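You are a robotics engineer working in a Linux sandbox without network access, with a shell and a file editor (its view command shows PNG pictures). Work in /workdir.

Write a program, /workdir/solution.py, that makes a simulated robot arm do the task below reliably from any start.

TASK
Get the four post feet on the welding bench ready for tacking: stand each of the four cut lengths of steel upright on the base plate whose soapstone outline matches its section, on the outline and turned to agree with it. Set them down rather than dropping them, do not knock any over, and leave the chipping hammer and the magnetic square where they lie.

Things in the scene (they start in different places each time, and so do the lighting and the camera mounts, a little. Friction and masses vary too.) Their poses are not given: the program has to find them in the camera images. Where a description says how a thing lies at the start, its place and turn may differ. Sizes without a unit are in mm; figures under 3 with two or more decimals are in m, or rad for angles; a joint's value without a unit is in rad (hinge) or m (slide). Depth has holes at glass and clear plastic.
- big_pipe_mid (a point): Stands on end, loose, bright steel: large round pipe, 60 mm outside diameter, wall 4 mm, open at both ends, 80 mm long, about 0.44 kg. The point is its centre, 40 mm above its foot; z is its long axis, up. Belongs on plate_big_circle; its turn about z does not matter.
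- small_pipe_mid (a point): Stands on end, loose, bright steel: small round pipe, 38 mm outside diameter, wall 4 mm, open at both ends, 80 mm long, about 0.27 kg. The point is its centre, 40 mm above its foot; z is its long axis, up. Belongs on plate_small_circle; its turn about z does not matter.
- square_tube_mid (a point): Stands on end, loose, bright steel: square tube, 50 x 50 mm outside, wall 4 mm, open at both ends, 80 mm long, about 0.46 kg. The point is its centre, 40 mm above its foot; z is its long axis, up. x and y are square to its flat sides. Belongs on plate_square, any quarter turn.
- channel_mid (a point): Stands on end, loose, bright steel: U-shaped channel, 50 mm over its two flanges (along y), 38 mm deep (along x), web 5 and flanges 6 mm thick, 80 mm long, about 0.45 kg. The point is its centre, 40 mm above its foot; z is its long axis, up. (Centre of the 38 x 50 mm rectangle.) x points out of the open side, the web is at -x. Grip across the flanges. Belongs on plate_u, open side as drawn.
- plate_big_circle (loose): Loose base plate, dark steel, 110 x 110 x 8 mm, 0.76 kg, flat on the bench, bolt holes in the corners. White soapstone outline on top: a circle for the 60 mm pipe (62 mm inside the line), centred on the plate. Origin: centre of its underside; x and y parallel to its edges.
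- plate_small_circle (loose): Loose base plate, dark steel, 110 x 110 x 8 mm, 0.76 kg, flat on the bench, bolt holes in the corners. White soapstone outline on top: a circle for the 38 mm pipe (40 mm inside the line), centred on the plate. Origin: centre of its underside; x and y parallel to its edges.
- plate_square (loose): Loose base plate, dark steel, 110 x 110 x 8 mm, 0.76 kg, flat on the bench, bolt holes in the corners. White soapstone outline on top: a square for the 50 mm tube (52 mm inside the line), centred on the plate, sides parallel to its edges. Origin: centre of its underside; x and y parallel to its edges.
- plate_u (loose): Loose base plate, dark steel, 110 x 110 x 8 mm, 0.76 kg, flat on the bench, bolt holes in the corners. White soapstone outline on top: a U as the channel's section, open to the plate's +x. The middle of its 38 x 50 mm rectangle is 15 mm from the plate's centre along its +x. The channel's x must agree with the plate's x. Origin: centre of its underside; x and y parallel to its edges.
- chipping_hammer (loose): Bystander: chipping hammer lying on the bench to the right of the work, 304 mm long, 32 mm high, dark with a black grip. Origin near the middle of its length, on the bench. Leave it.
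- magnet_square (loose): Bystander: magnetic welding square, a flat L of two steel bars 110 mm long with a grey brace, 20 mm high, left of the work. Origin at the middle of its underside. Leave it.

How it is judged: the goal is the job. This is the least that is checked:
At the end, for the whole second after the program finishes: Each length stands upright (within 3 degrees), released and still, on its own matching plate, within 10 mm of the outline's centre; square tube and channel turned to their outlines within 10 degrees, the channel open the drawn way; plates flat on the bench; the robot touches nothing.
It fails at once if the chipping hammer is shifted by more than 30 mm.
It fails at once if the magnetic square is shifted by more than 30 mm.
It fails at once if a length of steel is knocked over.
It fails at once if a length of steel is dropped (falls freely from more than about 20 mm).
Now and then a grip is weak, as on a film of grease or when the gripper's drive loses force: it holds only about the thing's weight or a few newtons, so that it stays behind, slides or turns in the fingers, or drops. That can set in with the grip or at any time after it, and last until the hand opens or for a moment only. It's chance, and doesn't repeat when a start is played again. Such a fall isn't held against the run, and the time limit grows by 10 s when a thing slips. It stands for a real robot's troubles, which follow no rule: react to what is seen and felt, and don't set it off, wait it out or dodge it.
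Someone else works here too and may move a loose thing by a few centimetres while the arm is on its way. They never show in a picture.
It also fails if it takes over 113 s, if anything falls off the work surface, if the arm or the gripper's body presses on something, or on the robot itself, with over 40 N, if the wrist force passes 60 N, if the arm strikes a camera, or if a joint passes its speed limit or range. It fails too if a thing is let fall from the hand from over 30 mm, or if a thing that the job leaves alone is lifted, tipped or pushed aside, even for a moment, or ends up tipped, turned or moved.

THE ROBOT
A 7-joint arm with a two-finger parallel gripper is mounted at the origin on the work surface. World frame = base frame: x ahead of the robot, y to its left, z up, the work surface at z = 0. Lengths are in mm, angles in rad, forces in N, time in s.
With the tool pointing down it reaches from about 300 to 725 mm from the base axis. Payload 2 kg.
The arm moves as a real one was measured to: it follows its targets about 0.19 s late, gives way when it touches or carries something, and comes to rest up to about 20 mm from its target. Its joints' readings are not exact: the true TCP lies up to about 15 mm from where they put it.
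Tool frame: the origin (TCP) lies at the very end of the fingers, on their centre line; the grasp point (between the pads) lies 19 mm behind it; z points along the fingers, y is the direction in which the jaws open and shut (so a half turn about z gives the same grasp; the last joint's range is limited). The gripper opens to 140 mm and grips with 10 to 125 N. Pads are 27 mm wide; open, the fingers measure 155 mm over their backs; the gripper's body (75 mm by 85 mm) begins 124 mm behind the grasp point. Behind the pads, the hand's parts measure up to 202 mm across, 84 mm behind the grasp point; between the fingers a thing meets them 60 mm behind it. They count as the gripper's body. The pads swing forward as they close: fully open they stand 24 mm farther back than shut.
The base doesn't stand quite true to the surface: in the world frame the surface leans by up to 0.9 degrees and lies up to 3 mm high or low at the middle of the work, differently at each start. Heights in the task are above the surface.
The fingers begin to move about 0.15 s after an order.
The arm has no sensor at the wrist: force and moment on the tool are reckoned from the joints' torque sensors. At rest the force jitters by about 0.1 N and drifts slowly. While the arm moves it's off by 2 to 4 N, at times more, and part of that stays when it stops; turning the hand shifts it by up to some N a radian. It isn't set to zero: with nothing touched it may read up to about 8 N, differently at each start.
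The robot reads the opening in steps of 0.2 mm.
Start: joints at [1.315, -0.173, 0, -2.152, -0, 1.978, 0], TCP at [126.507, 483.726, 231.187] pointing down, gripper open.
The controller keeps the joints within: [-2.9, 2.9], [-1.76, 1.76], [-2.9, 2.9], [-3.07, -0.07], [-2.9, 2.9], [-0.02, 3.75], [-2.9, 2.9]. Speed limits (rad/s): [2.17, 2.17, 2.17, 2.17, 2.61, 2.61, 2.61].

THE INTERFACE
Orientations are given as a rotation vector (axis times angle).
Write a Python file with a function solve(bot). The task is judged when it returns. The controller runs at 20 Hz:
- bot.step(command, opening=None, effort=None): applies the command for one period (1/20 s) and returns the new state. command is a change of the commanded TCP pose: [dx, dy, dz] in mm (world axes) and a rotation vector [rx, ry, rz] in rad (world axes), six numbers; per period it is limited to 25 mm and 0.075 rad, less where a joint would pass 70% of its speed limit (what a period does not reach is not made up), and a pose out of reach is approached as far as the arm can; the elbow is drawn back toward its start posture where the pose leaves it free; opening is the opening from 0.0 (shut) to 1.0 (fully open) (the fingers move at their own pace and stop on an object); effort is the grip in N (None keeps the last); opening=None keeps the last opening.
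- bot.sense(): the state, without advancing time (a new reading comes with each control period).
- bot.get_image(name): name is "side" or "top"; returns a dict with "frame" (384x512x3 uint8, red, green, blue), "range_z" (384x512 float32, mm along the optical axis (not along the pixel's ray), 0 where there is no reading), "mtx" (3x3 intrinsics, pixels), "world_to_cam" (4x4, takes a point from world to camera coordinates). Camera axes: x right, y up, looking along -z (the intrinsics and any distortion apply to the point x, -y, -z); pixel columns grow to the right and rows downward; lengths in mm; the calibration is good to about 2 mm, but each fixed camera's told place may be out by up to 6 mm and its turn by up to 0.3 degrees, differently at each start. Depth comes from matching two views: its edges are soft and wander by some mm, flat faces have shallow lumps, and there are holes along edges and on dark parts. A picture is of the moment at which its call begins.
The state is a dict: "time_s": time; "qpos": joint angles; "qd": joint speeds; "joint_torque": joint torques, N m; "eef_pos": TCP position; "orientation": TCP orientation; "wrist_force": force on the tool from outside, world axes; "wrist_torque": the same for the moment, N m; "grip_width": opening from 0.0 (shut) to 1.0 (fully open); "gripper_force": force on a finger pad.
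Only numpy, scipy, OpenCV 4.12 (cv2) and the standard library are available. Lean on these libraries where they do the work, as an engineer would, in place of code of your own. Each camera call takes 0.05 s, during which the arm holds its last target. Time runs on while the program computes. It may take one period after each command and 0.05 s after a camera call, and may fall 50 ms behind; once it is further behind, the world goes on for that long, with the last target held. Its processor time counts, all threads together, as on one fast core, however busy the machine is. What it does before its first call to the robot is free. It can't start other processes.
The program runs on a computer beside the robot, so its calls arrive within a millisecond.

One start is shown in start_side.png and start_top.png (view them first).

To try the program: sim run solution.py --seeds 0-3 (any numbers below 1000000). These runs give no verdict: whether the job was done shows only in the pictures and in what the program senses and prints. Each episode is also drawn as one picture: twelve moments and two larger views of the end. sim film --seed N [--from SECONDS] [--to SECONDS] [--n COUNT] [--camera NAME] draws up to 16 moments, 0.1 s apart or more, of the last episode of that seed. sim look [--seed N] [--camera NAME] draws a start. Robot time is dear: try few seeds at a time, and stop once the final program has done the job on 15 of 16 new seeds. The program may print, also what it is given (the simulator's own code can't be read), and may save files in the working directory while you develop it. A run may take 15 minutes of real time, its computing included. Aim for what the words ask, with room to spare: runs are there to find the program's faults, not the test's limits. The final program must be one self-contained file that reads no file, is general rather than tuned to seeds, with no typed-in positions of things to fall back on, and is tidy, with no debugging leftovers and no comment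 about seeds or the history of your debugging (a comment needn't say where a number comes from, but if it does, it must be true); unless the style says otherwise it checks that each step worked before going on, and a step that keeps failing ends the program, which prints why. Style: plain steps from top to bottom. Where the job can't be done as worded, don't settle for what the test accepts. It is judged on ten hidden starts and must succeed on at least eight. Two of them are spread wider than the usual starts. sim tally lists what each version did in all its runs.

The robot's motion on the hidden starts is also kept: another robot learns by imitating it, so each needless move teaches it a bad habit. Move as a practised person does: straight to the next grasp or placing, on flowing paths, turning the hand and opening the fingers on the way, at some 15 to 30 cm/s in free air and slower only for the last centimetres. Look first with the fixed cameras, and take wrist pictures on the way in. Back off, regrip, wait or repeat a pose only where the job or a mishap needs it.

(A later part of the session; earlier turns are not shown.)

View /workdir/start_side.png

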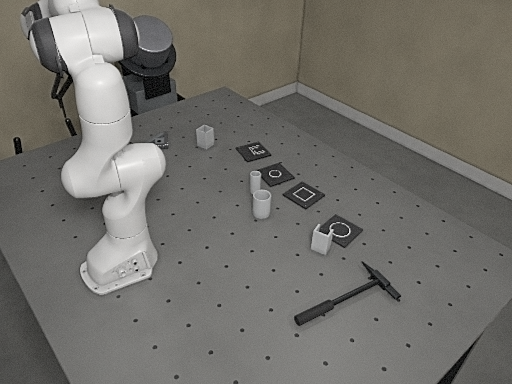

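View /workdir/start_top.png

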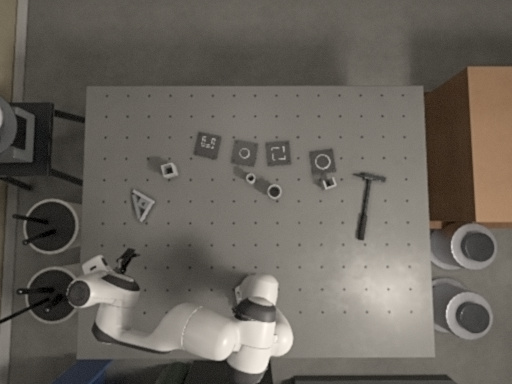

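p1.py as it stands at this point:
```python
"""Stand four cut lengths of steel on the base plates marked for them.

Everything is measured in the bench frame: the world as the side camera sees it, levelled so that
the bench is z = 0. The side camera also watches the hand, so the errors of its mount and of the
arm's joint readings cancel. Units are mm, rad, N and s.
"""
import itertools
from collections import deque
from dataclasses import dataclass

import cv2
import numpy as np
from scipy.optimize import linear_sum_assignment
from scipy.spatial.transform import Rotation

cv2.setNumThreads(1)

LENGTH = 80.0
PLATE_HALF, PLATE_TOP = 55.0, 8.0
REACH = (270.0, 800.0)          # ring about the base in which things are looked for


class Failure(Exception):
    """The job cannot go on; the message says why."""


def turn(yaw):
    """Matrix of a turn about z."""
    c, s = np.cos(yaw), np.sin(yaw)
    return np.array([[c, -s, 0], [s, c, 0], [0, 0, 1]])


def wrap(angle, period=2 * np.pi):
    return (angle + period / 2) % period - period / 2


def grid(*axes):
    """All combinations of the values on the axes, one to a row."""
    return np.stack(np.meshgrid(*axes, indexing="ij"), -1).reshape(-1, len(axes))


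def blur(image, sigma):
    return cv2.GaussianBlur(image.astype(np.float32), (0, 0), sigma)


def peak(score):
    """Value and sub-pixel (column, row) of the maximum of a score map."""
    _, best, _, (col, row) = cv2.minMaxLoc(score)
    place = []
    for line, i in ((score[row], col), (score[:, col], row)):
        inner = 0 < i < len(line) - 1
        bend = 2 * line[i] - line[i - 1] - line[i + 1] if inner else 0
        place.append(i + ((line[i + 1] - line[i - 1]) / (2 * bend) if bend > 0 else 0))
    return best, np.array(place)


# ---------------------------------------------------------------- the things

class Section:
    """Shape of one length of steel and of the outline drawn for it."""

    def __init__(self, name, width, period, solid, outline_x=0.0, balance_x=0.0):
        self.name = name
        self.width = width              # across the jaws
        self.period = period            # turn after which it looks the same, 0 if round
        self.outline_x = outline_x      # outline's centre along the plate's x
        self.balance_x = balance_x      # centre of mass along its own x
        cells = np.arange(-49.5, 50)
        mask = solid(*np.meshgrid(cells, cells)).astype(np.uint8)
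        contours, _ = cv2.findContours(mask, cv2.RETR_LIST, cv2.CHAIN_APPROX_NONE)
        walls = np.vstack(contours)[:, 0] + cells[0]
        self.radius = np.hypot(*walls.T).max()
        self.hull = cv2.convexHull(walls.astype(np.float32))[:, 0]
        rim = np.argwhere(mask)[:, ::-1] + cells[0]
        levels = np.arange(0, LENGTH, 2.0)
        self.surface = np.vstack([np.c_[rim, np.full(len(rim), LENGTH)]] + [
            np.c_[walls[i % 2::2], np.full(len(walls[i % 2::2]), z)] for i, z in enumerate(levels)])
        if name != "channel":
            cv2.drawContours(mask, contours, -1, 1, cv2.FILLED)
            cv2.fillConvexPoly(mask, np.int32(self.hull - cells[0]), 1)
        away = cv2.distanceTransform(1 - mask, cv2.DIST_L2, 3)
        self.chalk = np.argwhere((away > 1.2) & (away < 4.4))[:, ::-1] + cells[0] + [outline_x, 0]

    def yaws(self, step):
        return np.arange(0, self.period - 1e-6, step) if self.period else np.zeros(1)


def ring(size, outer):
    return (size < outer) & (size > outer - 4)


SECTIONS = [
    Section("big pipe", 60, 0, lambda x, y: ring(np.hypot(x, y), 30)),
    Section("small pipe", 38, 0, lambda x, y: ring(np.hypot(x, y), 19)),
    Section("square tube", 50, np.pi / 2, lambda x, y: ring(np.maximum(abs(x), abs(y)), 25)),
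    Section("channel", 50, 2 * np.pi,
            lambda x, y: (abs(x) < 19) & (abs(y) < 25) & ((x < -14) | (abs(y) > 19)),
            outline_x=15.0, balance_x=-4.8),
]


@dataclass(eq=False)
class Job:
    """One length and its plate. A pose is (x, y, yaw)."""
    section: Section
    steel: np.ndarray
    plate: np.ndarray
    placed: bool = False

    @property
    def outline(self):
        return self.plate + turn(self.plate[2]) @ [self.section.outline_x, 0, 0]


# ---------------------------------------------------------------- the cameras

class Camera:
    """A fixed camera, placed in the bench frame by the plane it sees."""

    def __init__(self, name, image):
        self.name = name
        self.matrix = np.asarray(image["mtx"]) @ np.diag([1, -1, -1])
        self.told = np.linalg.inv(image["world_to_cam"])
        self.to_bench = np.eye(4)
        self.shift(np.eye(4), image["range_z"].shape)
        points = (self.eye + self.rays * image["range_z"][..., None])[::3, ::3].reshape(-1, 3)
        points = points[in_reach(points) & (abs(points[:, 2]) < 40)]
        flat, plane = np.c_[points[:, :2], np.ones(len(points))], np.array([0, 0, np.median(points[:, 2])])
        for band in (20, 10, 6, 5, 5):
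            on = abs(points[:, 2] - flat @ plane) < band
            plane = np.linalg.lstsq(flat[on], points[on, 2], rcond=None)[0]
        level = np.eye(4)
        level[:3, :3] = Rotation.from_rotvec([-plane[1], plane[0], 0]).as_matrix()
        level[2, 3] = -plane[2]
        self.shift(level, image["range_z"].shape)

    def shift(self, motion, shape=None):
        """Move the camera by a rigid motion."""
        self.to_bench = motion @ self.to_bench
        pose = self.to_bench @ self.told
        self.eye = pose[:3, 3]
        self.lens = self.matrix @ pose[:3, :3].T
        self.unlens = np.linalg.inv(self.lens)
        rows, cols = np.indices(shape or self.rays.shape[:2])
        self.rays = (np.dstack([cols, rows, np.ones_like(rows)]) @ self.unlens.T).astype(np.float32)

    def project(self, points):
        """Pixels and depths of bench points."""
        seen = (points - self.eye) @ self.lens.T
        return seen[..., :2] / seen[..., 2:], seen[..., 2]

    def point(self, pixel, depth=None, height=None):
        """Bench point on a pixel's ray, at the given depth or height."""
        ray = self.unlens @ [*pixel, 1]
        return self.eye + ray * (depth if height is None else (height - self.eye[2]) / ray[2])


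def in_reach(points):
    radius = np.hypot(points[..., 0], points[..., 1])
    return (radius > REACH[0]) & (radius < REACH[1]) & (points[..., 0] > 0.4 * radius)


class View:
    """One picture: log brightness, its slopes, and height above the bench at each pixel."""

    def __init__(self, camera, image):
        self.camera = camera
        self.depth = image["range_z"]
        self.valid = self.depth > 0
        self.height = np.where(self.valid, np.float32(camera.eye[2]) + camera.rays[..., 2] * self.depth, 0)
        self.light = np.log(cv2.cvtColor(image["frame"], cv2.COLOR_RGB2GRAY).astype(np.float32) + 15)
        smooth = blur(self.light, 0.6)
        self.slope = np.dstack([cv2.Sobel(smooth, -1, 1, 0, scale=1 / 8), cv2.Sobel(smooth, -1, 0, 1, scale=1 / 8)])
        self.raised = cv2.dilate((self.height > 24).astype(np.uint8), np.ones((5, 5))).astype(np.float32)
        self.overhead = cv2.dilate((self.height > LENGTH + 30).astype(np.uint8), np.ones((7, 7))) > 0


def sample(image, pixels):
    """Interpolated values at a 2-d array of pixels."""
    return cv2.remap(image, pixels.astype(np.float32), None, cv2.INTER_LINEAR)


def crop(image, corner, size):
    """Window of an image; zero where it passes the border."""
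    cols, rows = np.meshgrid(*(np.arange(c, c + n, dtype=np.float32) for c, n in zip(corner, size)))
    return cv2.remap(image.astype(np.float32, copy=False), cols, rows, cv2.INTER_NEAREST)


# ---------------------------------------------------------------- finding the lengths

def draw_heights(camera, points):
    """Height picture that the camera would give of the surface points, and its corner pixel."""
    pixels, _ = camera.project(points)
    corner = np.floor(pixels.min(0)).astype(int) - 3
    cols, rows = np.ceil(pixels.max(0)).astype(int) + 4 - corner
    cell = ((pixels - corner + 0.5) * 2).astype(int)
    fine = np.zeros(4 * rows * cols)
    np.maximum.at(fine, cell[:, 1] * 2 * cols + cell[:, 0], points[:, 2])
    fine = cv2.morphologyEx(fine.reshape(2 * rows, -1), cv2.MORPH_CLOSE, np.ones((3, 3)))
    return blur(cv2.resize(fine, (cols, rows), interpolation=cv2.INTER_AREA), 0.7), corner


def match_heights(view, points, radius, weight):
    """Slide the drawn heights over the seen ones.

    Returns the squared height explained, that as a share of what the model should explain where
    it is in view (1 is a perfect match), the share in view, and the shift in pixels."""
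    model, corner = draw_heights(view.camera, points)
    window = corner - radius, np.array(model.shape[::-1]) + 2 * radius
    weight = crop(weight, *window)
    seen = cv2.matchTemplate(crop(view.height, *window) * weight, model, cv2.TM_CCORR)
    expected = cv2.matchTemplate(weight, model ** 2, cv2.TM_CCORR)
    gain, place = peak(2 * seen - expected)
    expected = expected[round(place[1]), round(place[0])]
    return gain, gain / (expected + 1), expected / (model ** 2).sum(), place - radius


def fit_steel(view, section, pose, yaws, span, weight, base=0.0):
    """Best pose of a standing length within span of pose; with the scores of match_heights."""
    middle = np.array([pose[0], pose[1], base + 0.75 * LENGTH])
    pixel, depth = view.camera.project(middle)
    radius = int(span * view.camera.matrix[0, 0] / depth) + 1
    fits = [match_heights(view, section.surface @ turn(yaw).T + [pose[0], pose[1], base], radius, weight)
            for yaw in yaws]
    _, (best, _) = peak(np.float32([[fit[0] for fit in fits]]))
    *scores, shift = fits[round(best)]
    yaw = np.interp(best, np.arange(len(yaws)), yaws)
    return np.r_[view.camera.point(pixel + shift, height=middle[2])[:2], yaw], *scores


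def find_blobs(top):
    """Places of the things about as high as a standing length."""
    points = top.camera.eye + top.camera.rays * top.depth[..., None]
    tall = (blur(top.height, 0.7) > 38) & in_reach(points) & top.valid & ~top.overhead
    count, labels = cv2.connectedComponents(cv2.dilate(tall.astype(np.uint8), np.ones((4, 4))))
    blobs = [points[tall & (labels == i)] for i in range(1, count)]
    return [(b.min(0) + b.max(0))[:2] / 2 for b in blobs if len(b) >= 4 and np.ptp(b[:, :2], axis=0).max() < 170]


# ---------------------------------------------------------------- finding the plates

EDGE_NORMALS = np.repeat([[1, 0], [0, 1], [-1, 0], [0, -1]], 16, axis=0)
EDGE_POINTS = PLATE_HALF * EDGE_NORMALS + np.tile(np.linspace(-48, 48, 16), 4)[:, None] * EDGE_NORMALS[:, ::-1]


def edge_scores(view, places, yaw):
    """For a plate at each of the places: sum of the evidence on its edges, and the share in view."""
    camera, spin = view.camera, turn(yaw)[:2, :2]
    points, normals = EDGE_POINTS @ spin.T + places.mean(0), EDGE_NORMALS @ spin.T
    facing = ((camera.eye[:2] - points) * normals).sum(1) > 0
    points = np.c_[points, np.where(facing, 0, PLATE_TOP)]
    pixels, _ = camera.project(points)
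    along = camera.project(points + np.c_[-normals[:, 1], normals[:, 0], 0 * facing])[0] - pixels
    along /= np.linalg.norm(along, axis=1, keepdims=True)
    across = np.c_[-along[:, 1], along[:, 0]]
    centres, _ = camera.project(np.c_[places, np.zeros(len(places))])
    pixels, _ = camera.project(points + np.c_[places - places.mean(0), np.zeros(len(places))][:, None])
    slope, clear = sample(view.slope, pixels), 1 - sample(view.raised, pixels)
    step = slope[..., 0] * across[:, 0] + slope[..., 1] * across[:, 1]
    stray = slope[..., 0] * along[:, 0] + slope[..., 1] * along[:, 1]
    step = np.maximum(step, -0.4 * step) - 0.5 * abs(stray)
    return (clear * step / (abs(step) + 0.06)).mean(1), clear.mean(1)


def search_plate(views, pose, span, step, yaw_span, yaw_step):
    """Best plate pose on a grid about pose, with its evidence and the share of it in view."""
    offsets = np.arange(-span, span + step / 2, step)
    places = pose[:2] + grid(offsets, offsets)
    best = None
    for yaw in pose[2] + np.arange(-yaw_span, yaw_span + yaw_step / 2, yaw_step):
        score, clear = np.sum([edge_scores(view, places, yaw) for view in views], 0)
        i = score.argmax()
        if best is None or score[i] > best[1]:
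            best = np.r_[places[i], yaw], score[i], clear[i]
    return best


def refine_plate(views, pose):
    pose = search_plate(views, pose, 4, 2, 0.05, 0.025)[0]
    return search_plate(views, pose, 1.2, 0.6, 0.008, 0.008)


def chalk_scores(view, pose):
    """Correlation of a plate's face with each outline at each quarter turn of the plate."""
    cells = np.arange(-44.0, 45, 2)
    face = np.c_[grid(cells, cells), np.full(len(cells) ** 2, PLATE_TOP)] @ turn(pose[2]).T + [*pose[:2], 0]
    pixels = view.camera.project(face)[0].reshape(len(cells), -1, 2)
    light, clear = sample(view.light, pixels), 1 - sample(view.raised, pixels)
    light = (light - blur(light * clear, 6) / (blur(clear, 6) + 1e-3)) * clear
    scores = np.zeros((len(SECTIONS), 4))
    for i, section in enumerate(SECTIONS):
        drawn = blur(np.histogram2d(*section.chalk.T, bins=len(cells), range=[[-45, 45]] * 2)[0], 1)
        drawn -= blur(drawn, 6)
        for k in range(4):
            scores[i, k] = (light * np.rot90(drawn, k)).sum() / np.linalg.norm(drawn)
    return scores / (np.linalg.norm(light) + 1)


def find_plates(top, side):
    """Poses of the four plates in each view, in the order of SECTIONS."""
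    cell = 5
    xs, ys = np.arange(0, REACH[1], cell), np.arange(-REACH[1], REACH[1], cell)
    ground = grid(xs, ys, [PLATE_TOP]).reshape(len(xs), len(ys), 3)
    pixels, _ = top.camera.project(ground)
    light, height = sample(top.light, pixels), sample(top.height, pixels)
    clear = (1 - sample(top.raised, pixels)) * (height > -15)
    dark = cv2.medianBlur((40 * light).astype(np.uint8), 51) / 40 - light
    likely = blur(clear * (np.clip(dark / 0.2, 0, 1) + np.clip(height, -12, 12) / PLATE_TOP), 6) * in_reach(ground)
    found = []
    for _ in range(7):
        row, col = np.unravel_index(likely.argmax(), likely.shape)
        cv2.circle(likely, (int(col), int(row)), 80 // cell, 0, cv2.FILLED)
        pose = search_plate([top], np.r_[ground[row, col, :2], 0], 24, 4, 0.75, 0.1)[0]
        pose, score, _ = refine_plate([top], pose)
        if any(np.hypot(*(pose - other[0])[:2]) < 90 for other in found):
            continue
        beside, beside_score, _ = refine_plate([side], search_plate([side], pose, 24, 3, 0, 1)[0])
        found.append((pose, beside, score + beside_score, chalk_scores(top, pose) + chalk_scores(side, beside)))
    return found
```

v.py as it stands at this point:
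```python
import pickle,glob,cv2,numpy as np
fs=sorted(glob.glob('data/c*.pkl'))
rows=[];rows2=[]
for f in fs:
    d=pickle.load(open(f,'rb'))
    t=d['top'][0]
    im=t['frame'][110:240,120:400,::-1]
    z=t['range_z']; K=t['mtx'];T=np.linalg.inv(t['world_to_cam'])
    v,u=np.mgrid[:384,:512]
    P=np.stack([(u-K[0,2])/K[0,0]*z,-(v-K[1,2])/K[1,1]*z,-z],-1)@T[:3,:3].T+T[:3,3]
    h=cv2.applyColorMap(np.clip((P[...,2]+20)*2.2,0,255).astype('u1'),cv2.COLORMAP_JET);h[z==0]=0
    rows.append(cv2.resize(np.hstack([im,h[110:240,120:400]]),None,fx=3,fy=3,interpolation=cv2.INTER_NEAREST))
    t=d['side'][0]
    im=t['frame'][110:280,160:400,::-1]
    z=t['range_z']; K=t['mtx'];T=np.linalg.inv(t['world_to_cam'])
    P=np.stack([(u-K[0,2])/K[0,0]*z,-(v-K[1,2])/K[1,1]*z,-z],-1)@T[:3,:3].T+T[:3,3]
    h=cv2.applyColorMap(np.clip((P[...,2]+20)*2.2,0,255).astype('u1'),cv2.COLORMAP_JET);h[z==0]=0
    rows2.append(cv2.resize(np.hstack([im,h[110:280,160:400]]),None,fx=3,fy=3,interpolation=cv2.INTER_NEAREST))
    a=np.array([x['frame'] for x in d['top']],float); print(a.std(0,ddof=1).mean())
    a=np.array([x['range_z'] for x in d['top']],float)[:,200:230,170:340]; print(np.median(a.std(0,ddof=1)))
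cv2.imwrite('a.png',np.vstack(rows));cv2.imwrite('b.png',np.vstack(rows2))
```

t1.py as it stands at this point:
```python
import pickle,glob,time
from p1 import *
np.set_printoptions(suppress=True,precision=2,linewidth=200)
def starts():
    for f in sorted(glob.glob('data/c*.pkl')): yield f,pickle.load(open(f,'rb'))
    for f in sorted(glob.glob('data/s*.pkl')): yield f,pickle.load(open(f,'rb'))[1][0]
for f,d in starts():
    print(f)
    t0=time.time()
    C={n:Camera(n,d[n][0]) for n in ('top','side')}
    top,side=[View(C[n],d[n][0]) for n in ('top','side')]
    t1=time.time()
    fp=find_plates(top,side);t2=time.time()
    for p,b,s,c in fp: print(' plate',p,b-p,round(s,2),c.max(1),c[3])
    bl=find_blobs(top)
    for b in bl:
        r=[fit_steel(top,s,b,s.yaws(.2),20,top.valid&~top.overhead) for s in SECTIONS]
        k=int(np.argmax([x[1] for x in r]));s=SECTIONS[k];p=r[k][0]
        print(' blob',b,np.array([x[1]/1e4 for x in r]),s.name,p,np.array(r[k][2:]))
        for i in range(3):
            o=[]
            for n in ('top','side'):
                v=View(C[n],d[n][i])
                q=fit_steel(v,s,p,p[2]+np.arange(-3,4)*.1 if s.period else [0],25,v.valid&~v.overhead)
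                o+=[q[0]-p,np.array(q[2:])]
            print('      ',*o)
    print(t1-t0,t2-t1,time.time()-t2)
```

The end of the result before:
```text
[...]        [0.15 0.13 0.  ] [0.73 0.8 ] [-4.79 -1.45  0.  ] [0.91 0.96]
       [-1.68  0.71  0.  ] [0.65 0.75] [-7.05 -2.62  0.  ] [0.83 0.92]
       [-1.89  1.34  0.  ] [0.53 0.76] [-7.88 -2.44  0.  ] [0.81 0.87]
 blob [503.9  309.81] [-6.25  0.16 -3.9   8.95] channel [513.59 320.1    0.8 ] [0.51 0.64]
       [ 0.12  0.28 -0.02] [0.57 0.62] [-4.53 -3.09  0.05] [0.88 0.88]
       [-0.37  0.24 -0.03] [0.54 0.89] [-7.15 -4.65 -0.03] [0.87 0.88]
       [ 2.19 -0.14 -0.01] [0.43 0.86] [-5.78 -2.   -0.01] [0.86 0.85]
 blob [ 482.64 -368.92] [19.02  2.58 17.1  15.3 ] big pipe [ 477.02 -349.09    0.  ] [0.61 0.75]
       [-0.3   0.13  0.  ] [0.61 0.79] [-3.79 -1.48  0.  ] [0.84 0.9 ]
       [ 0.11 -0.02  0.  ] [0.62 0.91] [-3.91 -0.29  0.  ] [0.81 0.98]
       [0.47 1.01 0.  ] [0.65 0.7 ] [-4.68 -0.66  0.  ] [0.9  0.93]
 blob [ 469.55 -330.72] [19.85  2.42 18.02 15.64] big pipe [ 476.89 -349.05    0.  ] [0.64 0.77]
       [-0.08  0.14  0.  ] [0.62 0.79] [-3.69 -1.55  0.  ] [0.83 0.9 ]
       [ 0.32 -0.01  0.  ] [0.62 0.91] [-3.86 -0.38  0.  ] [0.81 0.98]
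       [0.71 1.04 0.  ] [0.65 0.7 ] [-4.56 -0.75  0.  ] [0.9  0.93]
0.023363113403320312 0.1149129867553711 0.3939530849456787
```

```bash
cd /workdir; cat > p2.py <<'E'
from p1 import *
import p1
def poly(pts,step=4):
    pts=np.array(pts,float);P=[];T=[]
    for a,b in zip(pts[:-1],pts[1:]):
        n=int(np.linalg.norm(b-a)/step);t=(np.arange(n)+.5)/n
        P+=list(a+(b-a)*t[:,None]);T+=[(b-a)/np.linalg.norm(b-a)]*n
    return np.array(P),np.array(T)
def circ(r):
    a=np.linspace(0,2*np.pi,int(2*np.pi*r/4.5)+1);return r*np.c_[np.cos(a),np.sin(a)]
RIM={'big pipe':poly(circ(28)),'small pipe':poly(circ(17)),'square tube':poly([(23,23),(-23,23),(-23,-23),(23,-23),(23,23)]),'channel':poly([(19,22),(-16.5,22),(-16.5,-22),(19,-22)])}
OUT={'big pipe':poly(circ(30)),'small pipe':poly(circ(19)),'square tube':poly([(25,25),(-25,25),(-25,-25),(25,-25),(25,25)]),'channel':poly([(19,25),(-19,25),(-19,-25),(19,-25)])}
def sat(x,k=.06): return x/(abs(x)+k)
def probes(cam,P,T,shifts):
    px,_=cam.project(P);al=cam.project(P+T)[0]-px;L=np.linalg.norm(al,axis=1,keepdims=True);al/=L
    ac=np.c_[-al[:,1],al[:,0]]
    return cam.project(P+shifts[:,None])[0],al,ac,L[:,0]
def score(view,s,pose,offs,W):
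    cam=view.camera;Rz=turn(pose[2]);o=np.r_[pose[:2],0];sh=np.c_[offs,np.zeros(len(offs))]
    def lift(PT,z): return np.c_[PT[0],np.full(len(PT[0]),z)]@Rz.T+o,np.c_[PT[1],np.zeros(len(PT[0]))]@Rz.T
    px,al,ac,L=probes(cam,*lift(RIM[s.name],80),sh)
    sm=view.light
    c=sample(sm,px);a=sample(sm,px+1.4*ac);b=sample(sm,px-1.4*ac)
    sc=W[0]*sat(c-(a+b)/2,.12).sum(1)
    def edge(P,T):
        px,al,ac,L=probes(cam,P,T,sh);g=sample(view.slope,px)
        return sat(abs((g*ac).sum(-1))-.5*abs((g*al).sum(-1))).sum(1)
    P,T=lift(OUT[s.name],0);N=np.c_[T[:,1],-T[:,0],0*T[:,0]]
    f=((cam.eye-P)*N).sum(1)>0
    sc=sc+W[1]*edge(P[f],T[f])
    sc=sc+W[2]*edge(P[~f]+[0,0,80],T[~f])
    if cam.name=='side':
        H=np.c_[s.hull*1.015,np.zeros(len(s.hull))]@Rz.T+o
        d=o-cam.eye;lat=H@[-d[1],d[0],0]
        V=np.vstack([H[i]+np.arange(6,78,5)[:,None]*[0,0,1] for i in (lat.argmin(),lat.argmax())])
        sc=sc+W[3]*edge(V,np.tile([0,0,1.],(len(V),1)))
    return sc
def refine(view,s,pose,W):
    for span,step,ys in ((6,1.5,np.arange(-4,5)*.08),(1.5,.5,np.arange(-2,3)*.025)):
        a=np.arange(-span,span+.01,step);offs=grid(a,a);best=None
        for y in (ys if s.period else [0]):
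            sc=score(view,s,pose+[0,0,y],offs,W);i=sc.argmax()
            if best is None or sc[i]>best[0]: best=sc[i],pose+[*offs[i],y]
        pose=best[1]
    return pose,best[0]/len(RIM[s.name][0])
E
cat > t2.py <<'E'
import pickle,glob,time
from p2 import *
np.set_printoptions(suppress=True,precision=2,linewidth=200)
def starts():
    for f in sorted(glob.glob('data/c*.pkl')): yield f,pickle.load(open(f,'rb'))
    for f in sorted(glob.glob('data/s*.pkl')): yield f,pickle.load(open(f,'rb'))[1][0]
Ws=[(1,0,0,0),(1,1,0,1),(1,1,1,1),(1,.5,.5,1),(2,1,0,1),(0,1,1,1)]
E={w:[] for w in Ws};ED=[];tiles=[]
for f,d in starts():
    C={n:Camera(n,d[n][0]) for n in ('top','side')}
    top,side=[View(C[n],d[n][0]) for n in ('top','side')]
    fp=sorted(find_plates(top,side),key=lambda x:-x[2])[:4]
    A=np.array([x[0][:2] for x in fp]);B=np.array([x[1][:2] for x in fp])
    a,b=(A-A.mean(0))@[1,1j],(B-B.mean(0))@[1,1j];k=(b*a.conj()).sum()/(abs(a)**2).sum()
    M=np.eye(4);M[:3,:3]=turn(np.angle(k));M[:2,3]=B.mean(0)-M[:2,:2]@A.mean(0);C['top'].shift(M)
    print(f,'scale',abs(k),np.angle(k),abs(b-a*k/abs(k)))
    top=View(C['top'],d['top'][0]);seen=[]
    for b in find_blobs(top):
        r=[fit_steel(top,s,b,s.yaws(.2),25,top.valid&~top.overhead) for s in SECTIONS]
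        if any(np.hypot(*(r[0][0][:2]-q))<30 for q in seen): continue
        seen.append(r[0][0][:2])
        ct=np.array([refine(top,s,x[0],Ws[1])[1] for s,x in zip(SECTIONS,r)])
        cs=np.array([refine(side,s,x[0],Ws[1])[1] for s,x in zip(SECTIONS,r)])
        g=np.array([x[1] for x in r]);k=int(np.argmax(ct+cs+g/g.max()));s=SECTIONS[k];p=r[k][0]
        print('  ',s.name,g/g.max(),ct,cs)
        for w in Ws:
            t=refine(top,s,p,w)[0];q=refine(side,s,p,w)[0];e=q-t
            dd=(t[:2]-C['side'].eye[:2]);dd/=np.linalg.norm(dd)
            E[w].append([e[:2]@dd,e[:2]@[-dd[1],dd[0]],np.degrees(e[2])])
            if w==Ws[1]:
                e=fit_steel(side,s,t,[t[2]],25,side.valid&~side.overhead)[0]-t
                ED.append([e[:2]@dd,e[:2]@[-dd[1],dd[0]]])
                for v,pp in ((top,t),(side,q)):
                    c=v.camera.project(np.r_[pp[:2],40])[0].round().astype(int)-18
                    im=cv2.resize(d[v.camera.name][0]['frame'][c[1]:c[1]+36,c[0]:c[0]+36,::-1],None,fx=6,fy=6,interpolation=cv2.INTER_NEAREST)
                    for x in v.camera.project(np.c_[RIM[s.name][0],np.full(len(RIM[s.name][0]),80)]@turn(pp[2]).T+[*pp[:2],0])[0]: cv2.circle(im,tuple(((x-c+.5)*6).astype(int).tolist()),1,(0,0,255),-1)
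                    tiles.append(im)
for w in Ws: print(w,np.mean(E[w],0),np.std(E[w],0),np.abs(E[w]).max(0))
print('depth',np.mean(ED,0),np.std(ED,0))
cv2.imwrite('a.png',np.vstack([np.hstack(tiles[i:i+8]) for i in range(0,len(tiles)-7,8)]))
E
OMP_NUM_THREADS=1 python3 t2.py
```

View /workdir/a.png

```text
data/c0_865.pkl scale 1.0001360920226958 -0.0013967727966865285 [0.65 1.25 1.63 0.32]
   big pipe [0.98 0.27 1.   0.83] [0.87 0.47 0.78 0.84] [1.59 0.92 1.09 1.47]
Traceback (most recent call last):
  File "/workdir/t2.py", line 22, in <module>
    ct=np.array([refine(top,s,x[0],Ws[1])[1] for s,x in zip(SECTIONS,r)])
                 ~~~~~~^^^^^^^^^^^^^^^^^^
  File "/workdir/p2.py", line 42, in refine
    sc=score(view,s,pose+[0,0,y],offs,W);i=sc.argmax()
  File "/workdir/p2.py", line 30, in score
    sc=sc+W[1]*edge(P[f],T[f])
               ~~~~^^^^^^^^^^^
  File "/workdir/p2.py", line 26, in edge
    px,al,ac,L=probes(cam,P,T,sh);g=sample(view.slope,px)
                                    ~~~~~~^^^^^^^^^^^^^^^
  File "/workdir/p1.py", line 180, in sample
    return cv2.remap(image, pixels.astype(np.float32), None, cv2.INTER_LINEAR)
           ~~~~~~~~~^^^^^^^^^^^^^^^^^^^^^^^^^^^^^^^^^^^^^^^^^^^^^^^^^^^^^^^^^^
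cv2.error: OpenCV(4.12.0) /io/opencv/modules/imgproc/src/imgwarp.cpp:1703: error: (-215:Assertion failed) !_map1.empty() in function 'remap'
```

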